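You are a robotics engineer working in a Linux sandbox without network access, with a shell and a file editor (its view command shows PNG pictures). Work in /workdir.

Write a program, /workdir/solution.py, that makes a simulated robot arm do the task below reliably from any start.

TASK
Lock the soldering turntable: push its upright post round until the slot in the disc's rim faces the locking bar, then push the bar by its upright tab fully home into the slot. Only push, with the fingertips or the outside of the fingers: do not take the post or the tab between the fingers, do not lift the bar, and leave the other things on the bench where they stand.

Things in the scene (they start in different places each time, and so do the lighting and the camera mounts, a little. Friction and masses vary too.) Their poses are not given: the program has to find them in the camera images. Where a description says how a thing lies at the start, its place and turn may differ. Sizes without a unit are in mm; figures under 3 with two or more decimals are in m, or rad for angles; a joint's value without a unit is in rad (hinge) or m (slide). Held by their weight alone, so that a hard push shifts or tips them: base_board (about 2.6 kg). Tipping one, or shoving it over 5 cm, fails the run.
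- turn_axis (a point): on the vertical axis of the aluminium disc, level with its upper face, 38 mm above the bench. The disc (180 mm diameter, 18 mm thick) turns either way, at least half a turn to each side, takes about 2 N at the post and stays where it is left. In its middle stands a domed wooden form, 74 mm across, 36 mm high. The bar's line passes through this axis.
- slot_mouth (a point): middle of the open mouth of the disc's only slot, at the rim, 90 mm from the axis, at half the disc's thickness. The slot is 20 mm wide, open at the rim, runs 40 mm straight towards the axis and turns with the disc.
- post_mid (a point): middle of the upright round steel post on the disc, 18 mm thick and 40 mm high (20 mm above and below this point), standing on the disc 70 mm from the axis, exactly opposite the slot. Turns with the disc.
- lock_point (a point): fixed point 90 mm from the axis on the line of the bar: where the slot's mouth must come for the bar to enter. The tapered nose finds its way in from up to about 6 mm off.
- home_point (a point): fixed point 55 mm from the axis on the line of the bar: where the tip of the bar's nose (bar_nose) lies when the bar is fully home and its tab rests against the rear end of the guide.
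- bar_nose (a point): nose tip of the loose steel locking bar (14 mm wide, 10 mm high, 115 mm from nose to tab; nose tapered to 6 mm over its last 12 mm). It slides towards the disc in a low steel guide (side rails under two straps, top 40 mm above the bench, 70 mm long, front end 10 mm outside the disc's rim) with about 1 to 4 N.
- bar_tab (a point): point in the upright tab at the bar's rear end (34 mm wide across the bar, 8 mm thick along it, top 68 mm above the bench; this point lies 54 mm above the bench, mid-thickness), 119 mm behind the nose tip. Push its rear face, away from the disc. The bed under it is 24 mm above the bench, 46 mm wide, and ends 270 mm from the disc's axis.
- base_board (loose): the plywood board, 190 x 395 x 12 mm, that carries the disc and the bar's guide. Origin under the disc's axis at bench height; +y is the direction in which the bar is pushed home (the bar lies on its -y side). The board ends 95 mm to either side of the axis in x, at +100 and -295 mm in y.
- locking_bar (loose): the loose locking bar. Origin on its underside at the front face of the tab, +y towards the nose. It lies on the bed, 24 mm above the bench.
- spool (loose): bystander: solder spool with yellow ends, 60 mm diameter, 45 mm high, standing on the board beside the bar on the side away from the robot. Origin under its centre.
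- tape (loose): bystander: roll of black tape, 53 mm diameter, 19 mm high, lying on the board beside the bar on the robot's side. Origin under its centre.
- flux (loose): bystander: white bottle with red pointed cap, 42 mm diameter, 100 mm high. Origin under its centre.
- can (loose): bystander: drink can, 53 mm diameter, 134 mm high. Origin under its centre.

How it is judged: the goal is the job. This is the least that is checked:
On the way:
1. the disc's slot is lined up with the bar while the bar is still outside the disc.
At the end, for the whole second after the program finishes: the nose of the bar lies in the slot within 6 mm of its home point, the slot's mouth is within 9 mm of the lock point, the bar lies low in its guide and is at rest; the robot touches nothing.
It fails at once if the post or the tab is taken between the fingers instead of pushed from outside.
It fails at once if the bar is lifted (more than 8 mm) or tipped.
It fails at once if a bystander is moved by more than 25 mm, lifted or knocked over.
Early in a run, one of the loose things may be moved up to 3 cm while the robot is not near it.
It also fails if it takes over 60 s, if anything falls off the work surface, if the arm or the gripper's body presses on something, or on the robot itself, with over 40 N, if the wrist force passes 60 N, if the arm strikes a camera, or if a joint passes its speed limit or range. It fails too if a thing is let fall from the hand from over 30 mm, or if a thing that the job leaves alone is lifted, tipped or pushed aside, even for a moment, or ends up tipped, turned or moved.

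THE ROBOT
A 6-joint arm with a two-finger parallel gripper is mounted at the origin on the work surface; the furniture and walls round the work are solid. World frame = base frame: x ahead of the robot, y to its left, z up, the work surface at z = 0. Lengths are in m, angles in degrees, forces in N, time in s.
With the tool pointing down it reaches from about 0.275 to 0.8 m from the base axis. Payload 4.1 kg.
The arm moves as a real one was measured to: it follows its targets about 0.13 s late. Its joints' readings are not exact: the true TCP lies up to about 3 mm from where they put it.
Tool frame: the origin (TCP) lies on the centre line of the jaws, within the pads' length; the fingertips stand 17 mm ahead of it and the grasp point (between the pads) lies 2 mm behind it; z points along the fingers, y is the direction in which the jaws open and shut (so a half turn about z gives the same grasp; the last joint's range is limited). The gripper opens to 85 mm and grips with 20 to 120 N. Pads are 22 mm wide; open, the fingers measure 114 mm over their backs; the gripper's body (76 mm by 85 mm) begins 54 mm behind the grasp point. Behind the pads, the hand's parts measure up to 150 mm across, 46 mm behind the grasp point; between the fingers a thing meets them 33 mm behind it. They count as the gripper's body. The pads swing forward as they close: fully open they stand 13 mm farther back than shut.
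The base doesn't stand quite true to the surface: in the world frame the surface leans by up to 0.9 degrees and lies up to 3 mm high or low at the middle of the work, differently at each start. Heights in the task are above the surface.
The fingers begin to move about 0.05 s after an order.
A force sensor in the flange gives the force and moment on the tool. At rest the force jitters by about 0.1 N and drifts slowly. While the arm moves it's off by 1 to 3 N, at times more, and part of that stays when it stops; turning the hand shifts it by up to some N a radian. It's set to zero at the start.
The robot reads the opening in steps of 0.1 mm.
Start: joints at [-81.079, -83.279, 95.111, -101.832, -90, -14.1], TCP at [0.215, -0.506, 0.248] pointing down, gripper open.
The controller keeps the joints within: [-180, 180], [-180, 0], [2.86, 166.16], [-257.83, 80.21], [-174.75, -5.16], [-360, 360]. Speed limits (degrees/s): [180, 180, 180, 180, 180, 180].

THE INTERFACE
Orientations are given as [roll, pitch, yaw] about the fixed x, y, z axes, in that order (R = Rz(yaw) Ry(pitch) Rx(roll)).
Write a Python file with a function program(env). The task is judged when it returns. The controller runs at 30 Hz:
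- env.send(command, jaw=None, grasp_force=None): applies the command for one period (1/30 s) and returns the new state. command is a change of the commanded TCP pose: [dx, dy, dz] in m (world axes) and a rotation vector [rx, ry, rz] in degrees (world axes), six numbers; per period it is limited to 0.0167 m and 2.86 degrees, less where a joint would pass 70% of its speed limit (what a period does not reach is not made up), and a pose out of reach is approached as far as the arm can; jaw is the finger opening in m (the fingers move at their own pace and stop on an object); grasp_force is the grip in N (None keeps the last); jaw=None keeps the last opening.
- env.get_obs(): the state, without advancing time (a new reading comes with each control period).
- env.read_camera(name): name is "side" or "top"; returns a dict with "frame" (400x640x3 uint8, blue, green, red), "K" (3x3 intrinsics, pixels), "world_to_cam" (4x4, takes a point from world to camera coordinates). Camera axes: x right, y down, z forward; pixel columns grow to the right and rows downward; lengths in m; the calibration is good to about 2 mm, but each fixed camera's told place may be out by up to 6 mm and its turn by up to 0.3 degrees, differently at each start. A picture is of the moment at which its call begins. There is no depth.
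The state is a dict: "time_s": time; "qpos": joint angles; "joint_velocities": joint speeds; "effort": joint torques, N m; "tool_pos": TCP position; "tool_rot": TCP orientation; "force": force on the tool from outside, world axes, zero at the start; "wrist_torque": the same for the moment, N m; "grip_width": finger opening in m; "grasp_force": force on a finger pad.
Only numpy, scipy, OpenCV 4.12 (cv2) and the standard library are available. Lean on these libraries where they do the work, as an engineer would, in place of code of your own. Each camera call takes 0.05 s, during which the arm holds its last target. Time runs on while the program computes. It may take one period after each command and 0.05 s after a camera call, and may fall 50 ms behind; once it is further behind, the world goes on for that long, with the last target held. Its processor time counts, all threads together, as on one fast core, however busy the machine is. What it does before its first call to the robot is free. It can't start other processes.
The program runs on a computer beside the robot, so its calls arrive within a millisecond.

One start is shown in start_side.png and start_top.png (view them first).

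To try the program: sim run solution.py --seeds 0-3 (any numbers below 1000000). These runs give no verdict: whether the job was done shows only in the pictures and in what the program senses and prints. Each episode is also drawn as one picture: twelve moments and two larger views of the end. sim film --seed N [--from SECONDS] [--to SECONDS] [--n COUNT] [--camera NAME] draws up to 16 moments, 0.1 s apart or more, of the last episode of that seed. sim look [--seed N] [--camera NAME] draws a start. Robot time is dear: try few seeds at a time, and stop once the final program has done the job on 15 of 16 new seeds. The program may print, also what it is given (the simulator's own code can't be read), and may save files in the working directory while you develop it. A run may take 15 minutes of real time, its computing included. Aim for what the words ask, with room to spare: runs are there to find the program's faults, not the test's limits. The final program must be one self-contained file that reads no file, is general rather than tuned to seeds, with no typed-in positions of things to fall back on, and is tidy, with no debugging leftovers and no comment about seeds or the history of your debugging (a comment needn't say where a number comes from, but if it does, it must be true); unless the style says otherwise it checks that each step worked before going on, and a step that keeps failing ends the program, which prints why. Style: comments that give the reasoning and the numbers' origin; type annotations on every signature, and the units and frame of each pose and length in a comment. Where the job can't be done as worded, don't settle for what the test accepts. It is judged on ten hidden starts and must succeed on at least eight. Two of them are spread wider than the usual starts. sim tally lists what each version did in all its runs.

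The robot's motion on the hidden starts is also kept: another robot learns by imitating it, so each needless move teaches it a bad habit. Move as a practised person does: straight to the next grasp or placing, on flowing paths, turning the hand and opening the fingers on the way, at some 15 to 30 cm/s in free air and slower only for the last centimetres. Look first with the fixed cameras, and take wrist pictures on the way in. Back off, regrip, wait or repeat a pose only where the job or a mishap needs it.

View /workdir/start_side.png

View /workdir/start_top.png

```bash
cd /workdir; ls -la; sim --help; nproc; python3 -c "import numpy,scipy,cv2;print(numpy.__version__,scipy.__version__,cv2.__version__)"
```

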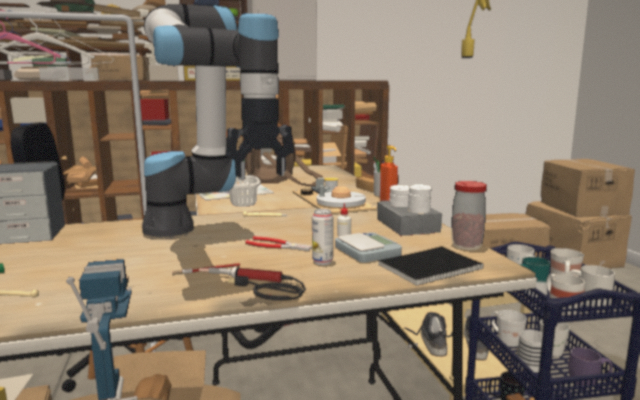

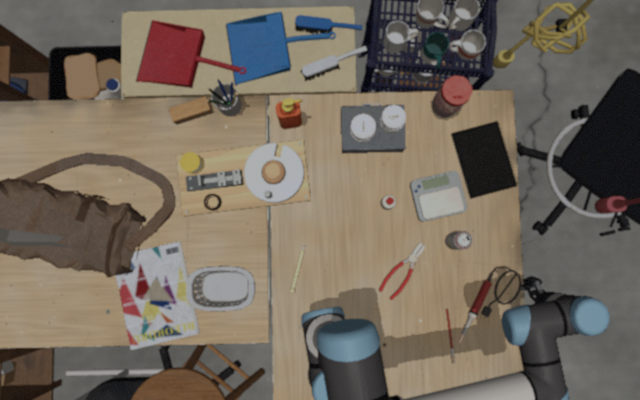

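```text
total 720
drwxr-xr-x  3 agent agent   4096 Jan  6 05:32 .
drwxr-xr-x 23 root  root    4096 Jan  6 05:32 ..
drwxr-xr-x  2 agent agent   4096 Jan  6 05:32 pics
-rw-r--r--  1 agent agent 375796 Jan  1  1970 start_side.png
-rw-r--r--  1 agent agent 347666 Jan  1  1970 start_top.png
usage: sim [-h] {run,look,film,tally} ...

positional arguments:
  {run,look,film,tally}

options:
  -h, --help            show this help message and exit
4
2.3.5 1.16.1 4.12.0
```

```bash
cd /workdir; sim run --help; sim look --help; sim film --help; ls pics
cat > grab.py <<'E'
import numpy as np, pickle, time, os
def program(env):
    o=env.get_obs()
    d={'obs':o}
    for n in('top','side'):
        d[n]=[env.read_camera(n) for _ in range(3)]
    i=0
    while os.path.exists(f'/workdir/data/g{i}.pkl'): i+=1
    pickle.dump(d,open(f'/workdir/data/g{i}.pkl','wb'))
    np.set_printoptions(precision=4,suppress=True)
    print(i,o)
    for n in('top','side'): print(d[n][0]['K'],d[n][0]['world_to_cam'],np.linalg.inv(d[n][0]['world_to_cam'])[:3,3])
E
mkdir -p data; time sim run grab.py --seeds 0-1
```

```text
usage: sim run [-h] [--seeds SEEDS] [--film] program

positional arguments:
  program

options:
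  -h, --help     show this help message and exit
  --seeds SEEDS
  --film
usage: sim look [-h] [--seed SEED] [--camera CAMERA]

options:
  -h, --help       show this help message and exit
  --seed SEED
  --camera CAMERA
usage: sim film [-h] [--seed SEED] [--from START] [--to STOP] [--n N]
                [--camera CAMERA]

options:
  -h, --help       show this help message and exit
  --seed SEED
  --from START
  --to STOP
  --n N
  --camera CAMERA
seed 0: ran (1.6 s)
  peaks (forces smoothed over 0.04 s; joint_speed as a share of its limit): {'wrist_N': 0.01, 'joint_speed': 0.0}
  printed:
    0 {'time_s': 0.0, 'qpos': array([ -81.0793,  -83.2794,   95.1115, -101.8316,  -90.0002,  -14.1009]), 'joint_velocities': array([ 0.0682, -0.0447, -0.1515, -0.0789, -0.165 , -0.0265]), 'effort': array([ -0.15  , -27.6813, -22.7315,  -2.5319,  -0.0002,   0.0014]), 'tool_pos': array([ 0.2151, -0.5062,  0.2483]), 'tool_rot': array([179.9999,   0.0005, -66.9783]), 'force': array([0., 0., 0.]), 'wrist_torque': array([-0.    , -0.0006,  0.0004]), 'grasp_force': 0.0, 'grip_width': 0.085396}
    [[537.9737   0.     319.0305]
     [  0.     537.9737 205.0889]
     [  0.       0.       1.    ]] [[ 0.0027 -1.     -0.0068  0.0506]
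     [-0.9962 -0.0021 -0.0867  0.5128]
     [ 0.0866  0.0071 -0.9962  1.5769]
     [ 0.      0.      0.      1.    ]] [0.3741 0.0406 1.6157]
    [[487.8942   0.     322.5357]
     [  0.     487.8942 195.313 ]
     [  0.       0.       1.    ]] [[ 0.9638 -0.2655 -0.0254 -0.4658]
     [-0.0785 -0.1916 -0.9783  0.1134]
     [ 0.2549  0.9449 -0.2055  1.4666]
     [ 0.      0.      0.      1.    ]] [ 0.0841 -1.4877  0.4006]
seed 1: ran (1.6 s)
  peaks (forces smoothed over 0.04 s; joint_speed as a share of its limit): {'wrist_N': 0.02, 'joint_speed': 0.0}
  printed:
    1 {'time_s': 0.0, 'qpos': array([ -81.0793,  -83.2794,   95.1108, -101.8322,  -90.0002,  -14.1003]), 'joint_velocities': array([-0.0355,  0.0365, -0.1417,  0.0187,  0.1927,  0.1376]), 'effort': array([  0.3437, -27.9664, -22.6862,  -2.5196,   0.0255,   0.0033]), 'tool_pos': array([ 0.2151, -0.5062,  0.2483]), 'tool_rot': array([179.9996,  -0.0008, -66.979 ]), 'force': array([0., 0., 0.]), 'wrist_torque': array([0.0074, 0.0049, 0.0028]), 'grasp_force': 0.0, 'grip_width': 0.085396}
    [[537.9737   0.     319.0305]
     [  0.     537.9737 205.0889]
     [  0.       0.       1.    ]] [[-0.0192 -0.9998  0.0048  0.0445]
     [-0.9984  0.0189 -0.0538  0.4786]
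     [ 0.0537 -0.0059 -0.9985  1.5865]
     [ 0.      0.      0.      1.    ]] [0.3935 0.0447 1.6097]
    [[487.8942   0.     322.5357]
     [  0.     487.8942 195.313 ]
     [  0.       0.       1.    ]] [[ 0.9664 -0.256  -0.0227 -0.472 ]
     [-0.084  -0.2309 -0.9693  0.0937]
     [ 0.2429  0.9387 -0.2447  1.4699]
     [ 0.      0.      0.      1.    ]] [ 0.107  -1.4789  0.4398]
2 run

real	0m8.923s
user	0m0.025s
sys	0m0.004s
```

```bash
cd /workdir; sim run grab.py --seeds 2-13 | grep -c ran; ls pics data
cat > v.py <<'E'
import pickle,numpy as np,cv2
ims=[pickle.load(open(f'data/g{i}.pkl','rb')) for i in range(14)]
t=[d['top'][0]['frame'] for d in ims[:12]]
cv2.imwrite('o.png',np.vstack([np.hstack(t[i:i+3]) for i in range(0,12,3)]))
t=[d['side'][0]['frame'] for d in ims[:12]]
cv2.imwrite('o2.png',np.vstack([np.hstack(t[i:i+3]) for i in range(0,12,3)]))
E
python3 v.py
```

View /workdir/o.png

View /workdir/o2.png

```text
12
data:
g0.pkl
g1.pkl
g10.pkl
g11.pkl
g12.pkl
g13.pkl
g2.pkl
g3.pkl
g4.pkl
g5.pkl
g6.pkl
g7.pkl
g8.pkl
g9.pkl

pics:
```

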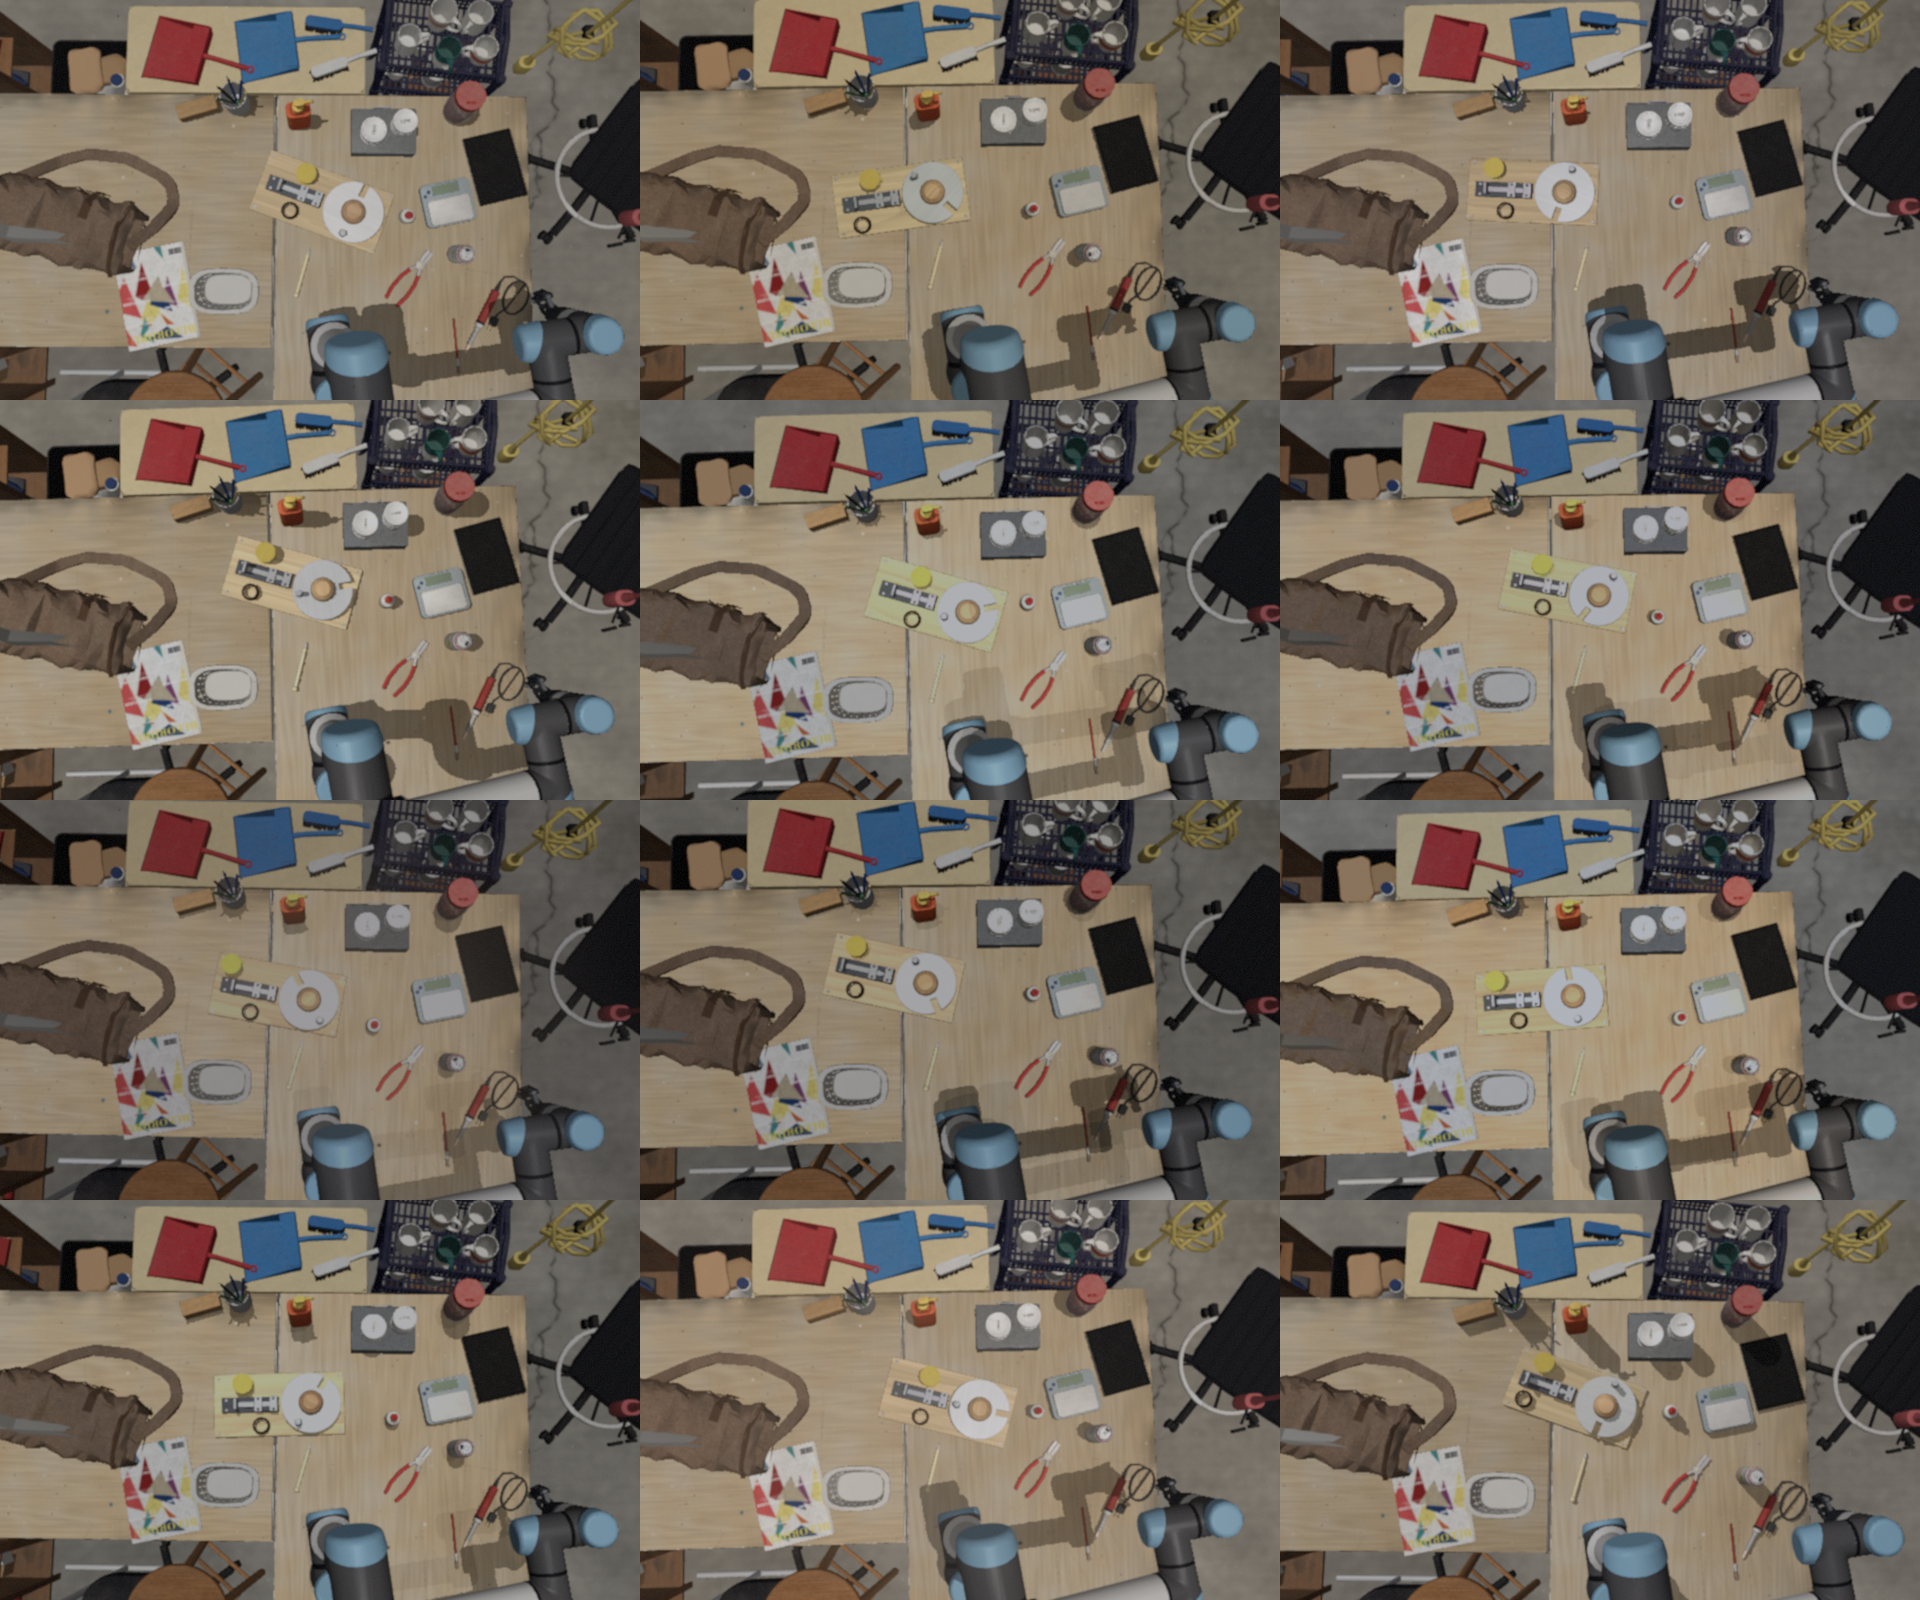

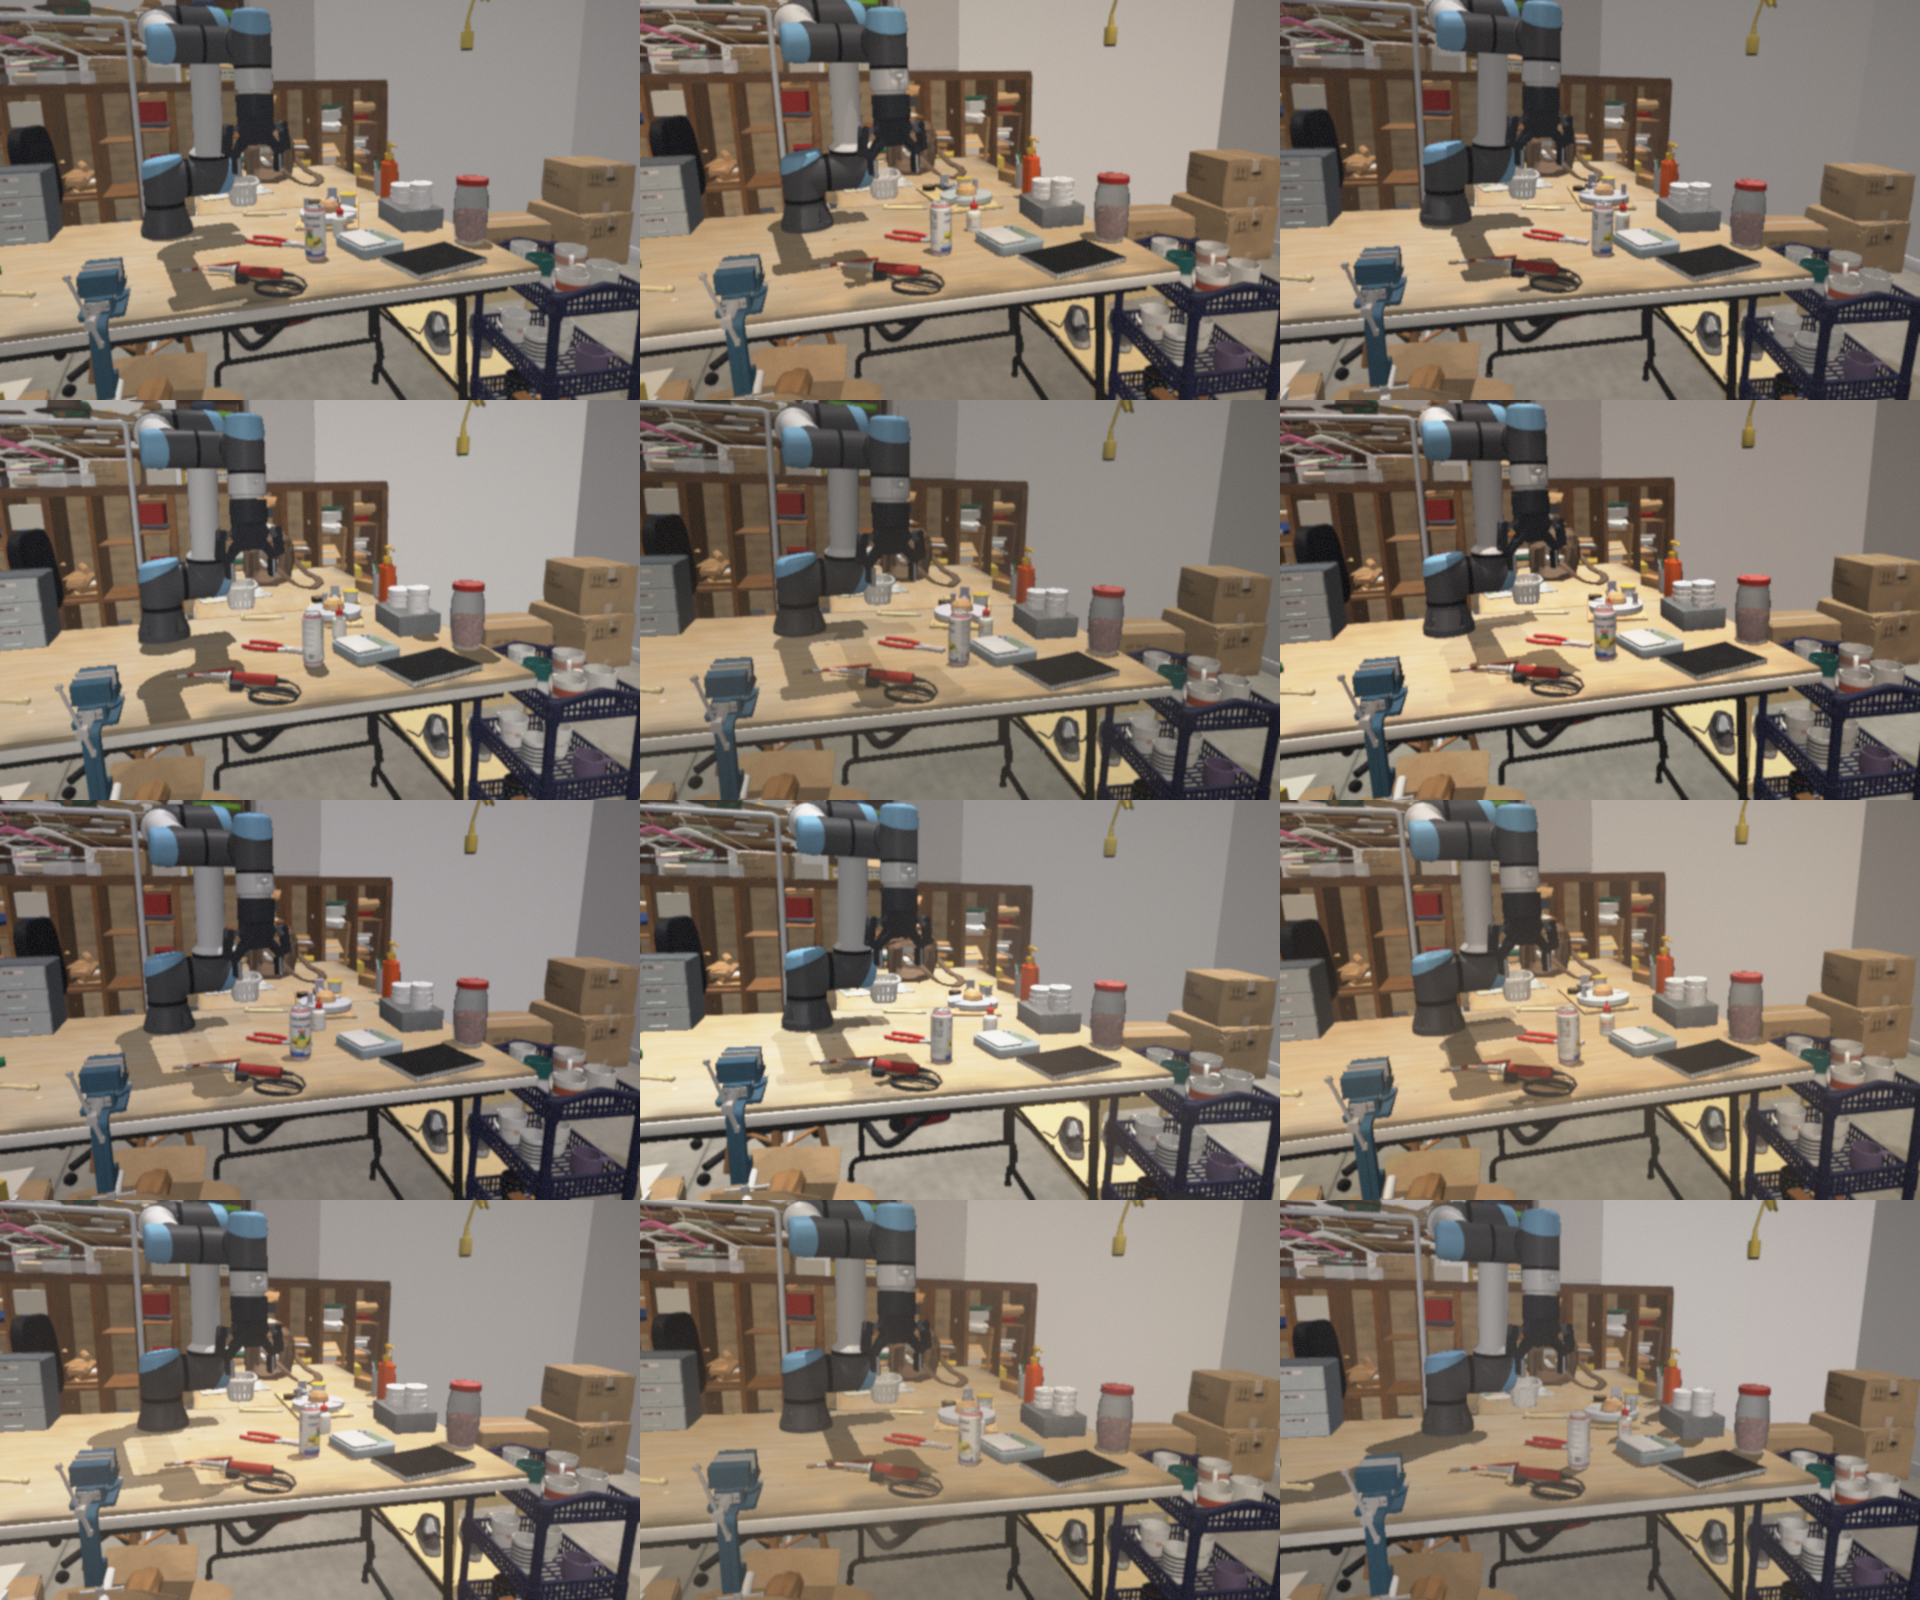

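```bash
cd /workdir; cat > v.py <<'E'
import pickle,numpy as np,cv2
ims=[pickle.load(open(f'data/g{i}.pkl','rb')) for i in range(14)]
def rect(c,fr,z=0.038,res=0.001):
    P=c['K']@c['world_to_cam'][:3]
    A=np.array([[0,-res,0.72],[-res,0,0.46],[0,0,z],[0,0,1]])
    return cv2.warpPerspective(fr,P@A,(640,400),flags=cv2.INTER_CUBIC|cv2.WARP_INVERSE_MAP)
t=[rect(d['top'][0],np.mean([c['frame'] for c in d['top']],0).astype(np.uint8)) for d in ims[:12]]
cv2.imwrite('o.png',np.vstack([np.hstack(t[i:i+3]) for i in range(0,12,3)]))
d=ims[0]
print(np.std(d['top'][0]['frame'].astype(float)-d['top'][1]['frame'])/1.414)
E
python3 v.py
```

View /workdir/o.png

```text
1.0381116109019064
```

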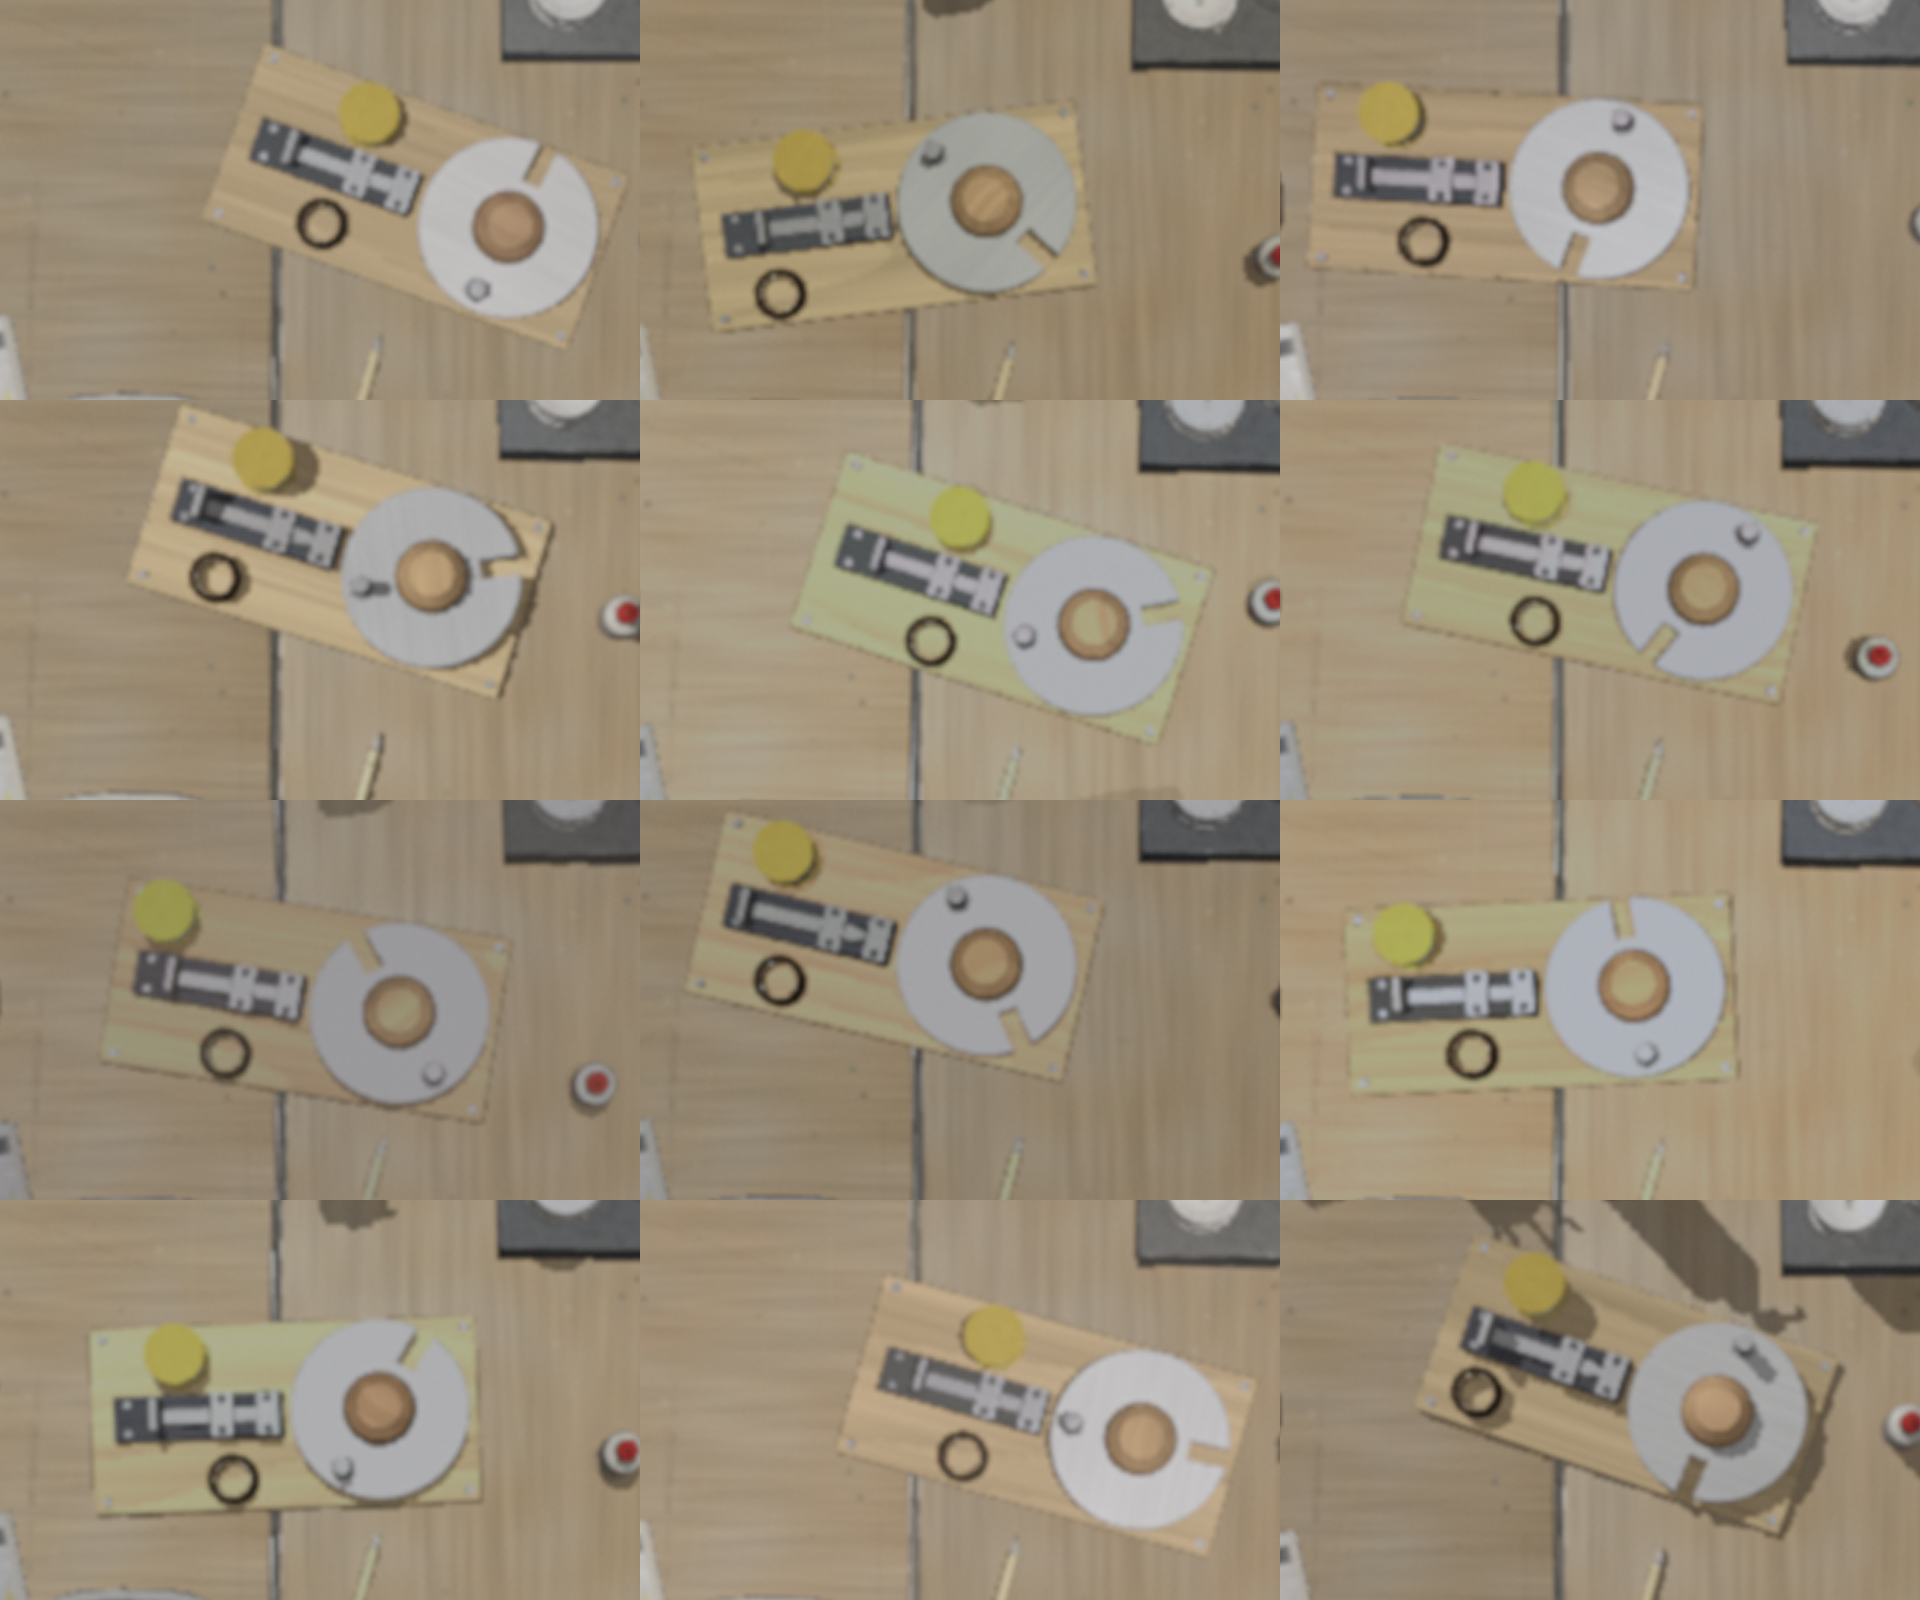

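```bash
cd /workdir; cat >> v.py <<'E'
def Y(f):
    f=f.astype(np.float32); return ((f[...,2]+f[...,1])/2-f[...,0])/(f.mean(2)+10)
t=[rect(d['top'][0],Y(d['top'][0]['frame'])) for d in ims[:12]]
cv2.imwrite('o.png',np.clip((np.vstack([np.hstack(t[i:i+3]) for i in range(0,12,3)])+0.1)*400,0,255).astype(np.uint8))
E
python3 v.py; sim look --seed 0 --camera top; sim film --seed 0 --n 1; sim film --seed 0 --camera foo; ls pics
```

View /workdir/o.png

```text
1.0381116109019064
picture: /workdir/pics/look_1.png
picture: /workdir/pics/part_0_0.png
look_1.png
part_0_0.png
refused: cameras: side, top
```

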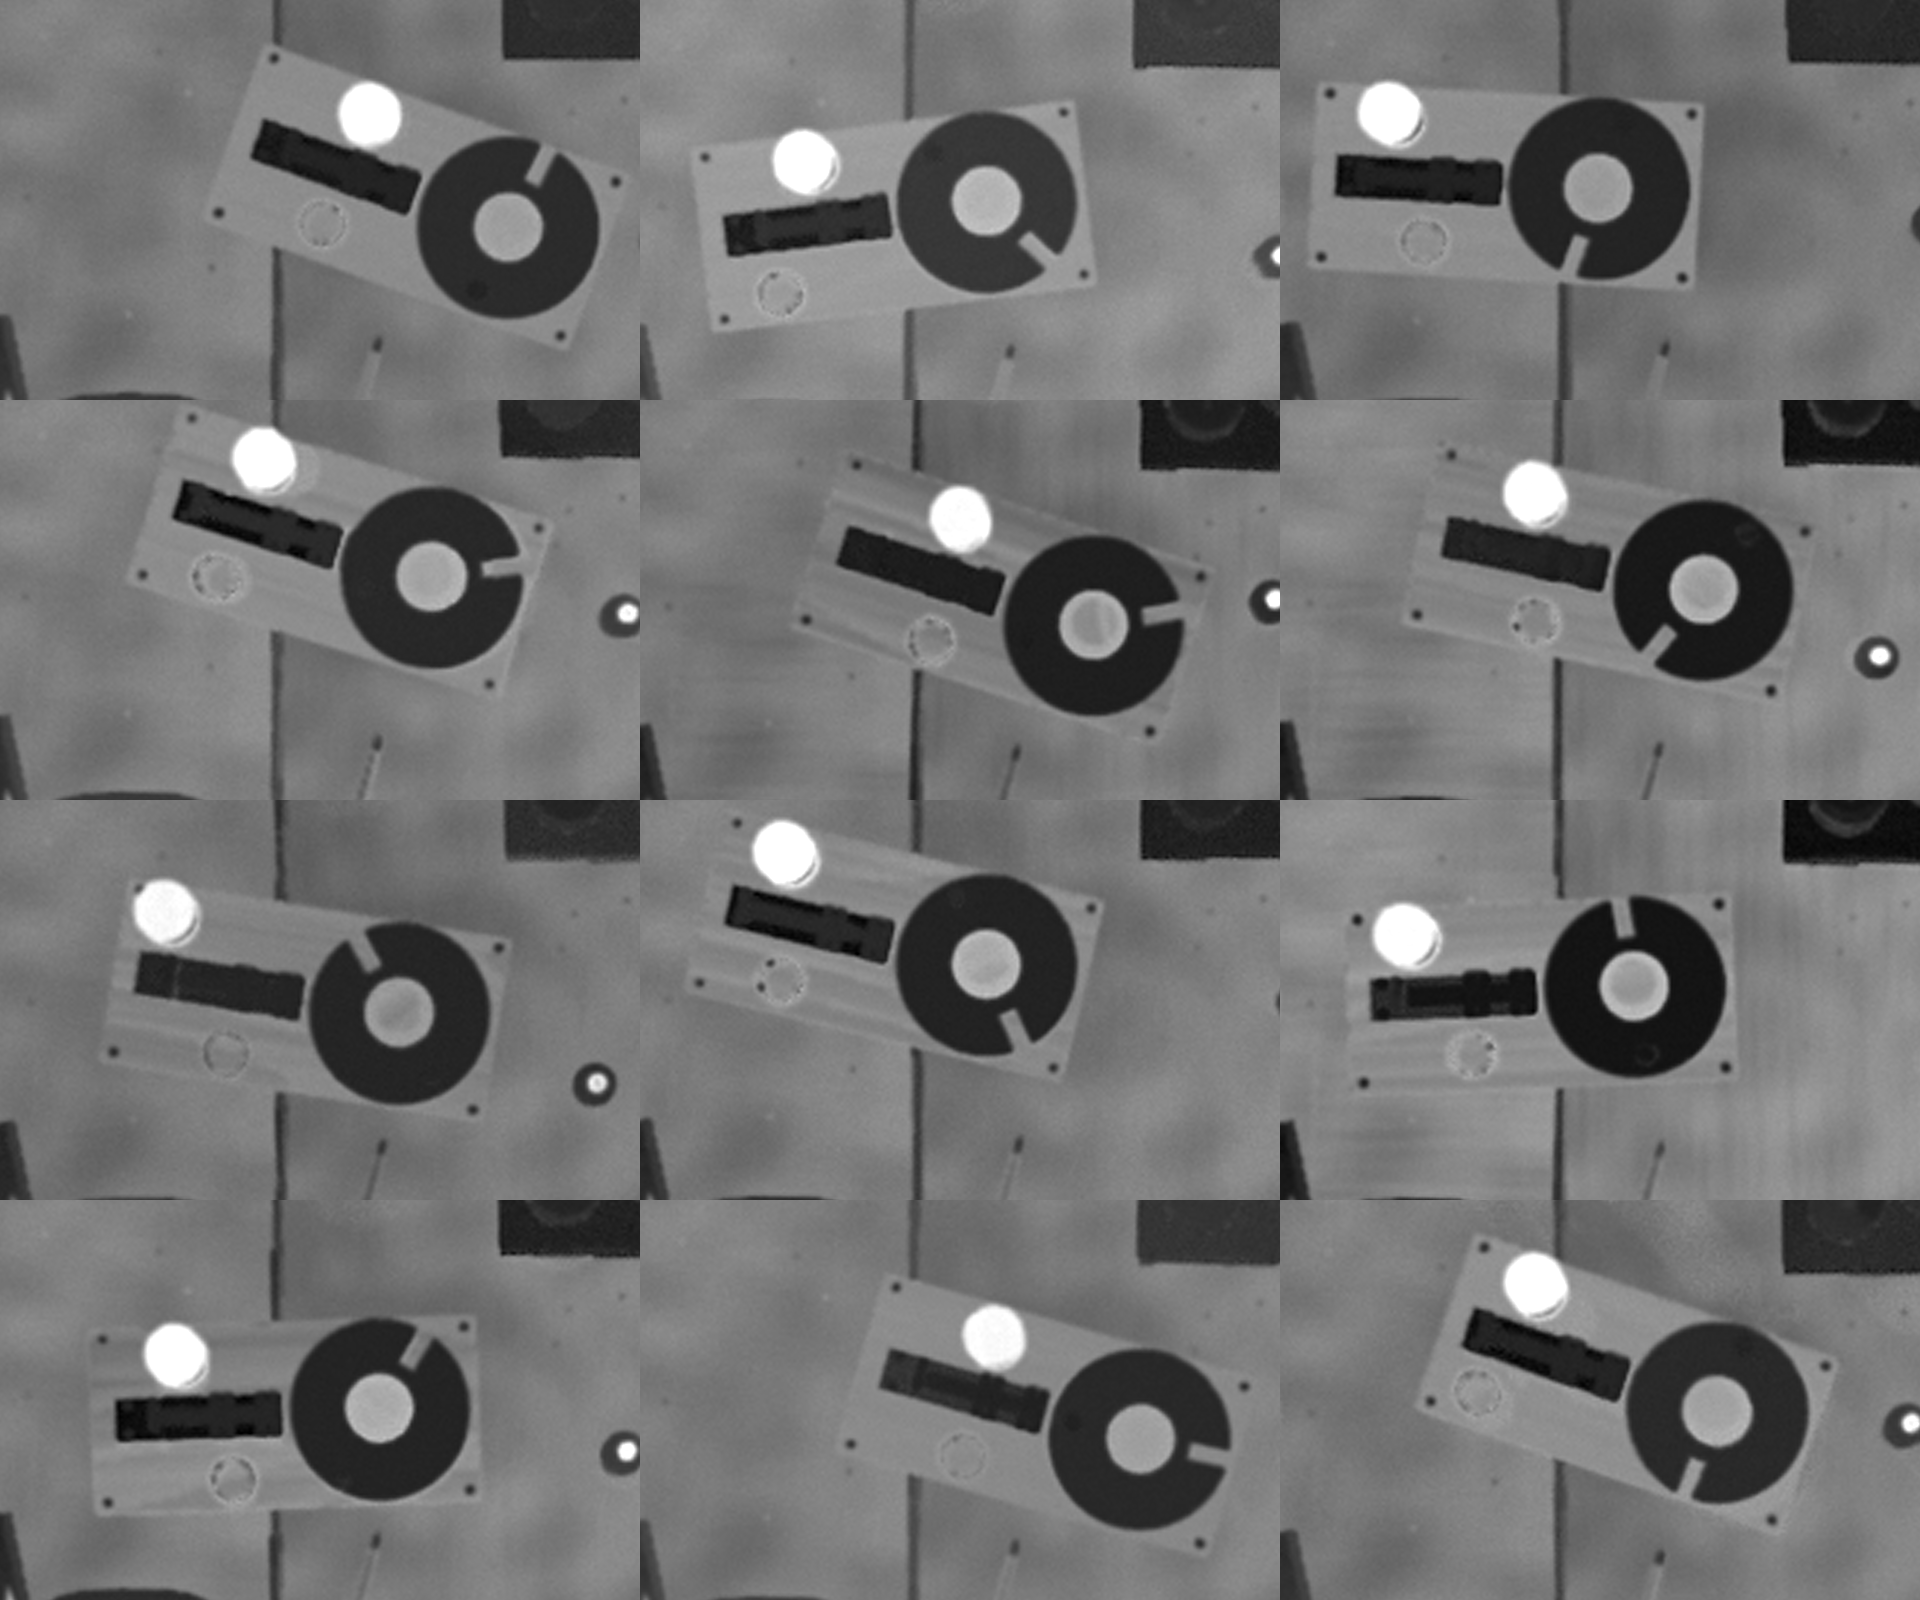

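```bash
cd /workdir; cat > probe.py <<'E'
import numpy as np, cv2
def program(env):
    prev=env.read_camera('top')['frame'].astype(np.int16)
    while env.get_obs()['time_s']<7:
        for _ in range(5): o=env.send([0]*6)
        f=env.read_camera('top')['frame'].astype(np.int16)
        m=np.abs(f-prev).max(2)>22
        if m.sum()>8:
            ys,xs=np.nonzero(m); print(round(o['time_s'],2),m.sum(),xs.min(),xs.max(),ys.min(),ys.max())
        prev=f
E
sim run probe.py --seeds 0-7
```

View /workdir/pics/part_0_0.png

```text
seed 0: ran (8.5 s)
  peaks (forces smoothed over 0.04 s; joint_speed as a share of its limit): {'wrist_N': 0.02, 'joint_speed': 0.0}
seed 1: ran (8.5 s)
  peaks (forces smoothed over 0.04 s; joint_speed as a share of its limit): {'wrist_N': 0.02, 'joint_speed': 0.0}
seed 2: ran (8.5 s)
  peaks (forces smoothed over 0.04 s; joint_speed as a share of its limit): {'wrist_N': 0.03, 'joint_speed': 0.0}
seed 3: ran (8.5 s)
  peaks (forces smoothed over 0.04 s; joint_speed as a share of its limit): {'wrist_N': 0.03, 'joint_speed': 0.0}
seed 4: ran (8.5 s)
  peaks (forces smoothed over 0.04 s; joint_speed as a share of its limit): {'wrist_N': 0.02, 'joint_speed': 0.0}
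seed 5: ran (8.5 s)
  peaks (forces smoothed over 0.04 s; joint_speed as a share of its limit): {'wrist_N': 0.04, 'joint_speed': 0.0}
seed 6: ran (8.5 s)
  peaks (forces smoothed over 0.04 s; joint_speed as a share of its limit): {'wrist_N': 0.02, 'joint_speed': 0.0}
seed 7: ran (8.5 s)
  peaks (forces smoothed over 0.04 s; joint_speed as a share of its limit): {'wrist_N': 0.03, 'joint_speed': 0.0}
seed 0 drawn, picture: /workdir/pics/film_22_0.png
seed 1 drawn, picture: /workdir/pics/film_22_1.png
seed 2 drawn, picture: /workdir/pics/film_22_2.png
seed 3 drawn, picture: /workdir/pics/film_22_3.png
seed 4 drawn, picture: /workdir/pics/film_22_4.png
seed 5 drawn, picture: /workdir/pics/film_22_5.png
seed 6 drawn, picture: /workdir/pics/film_22_6.png
seed 7 drawn, picture: /workdir/pics/film_22_7.png
8 run
```

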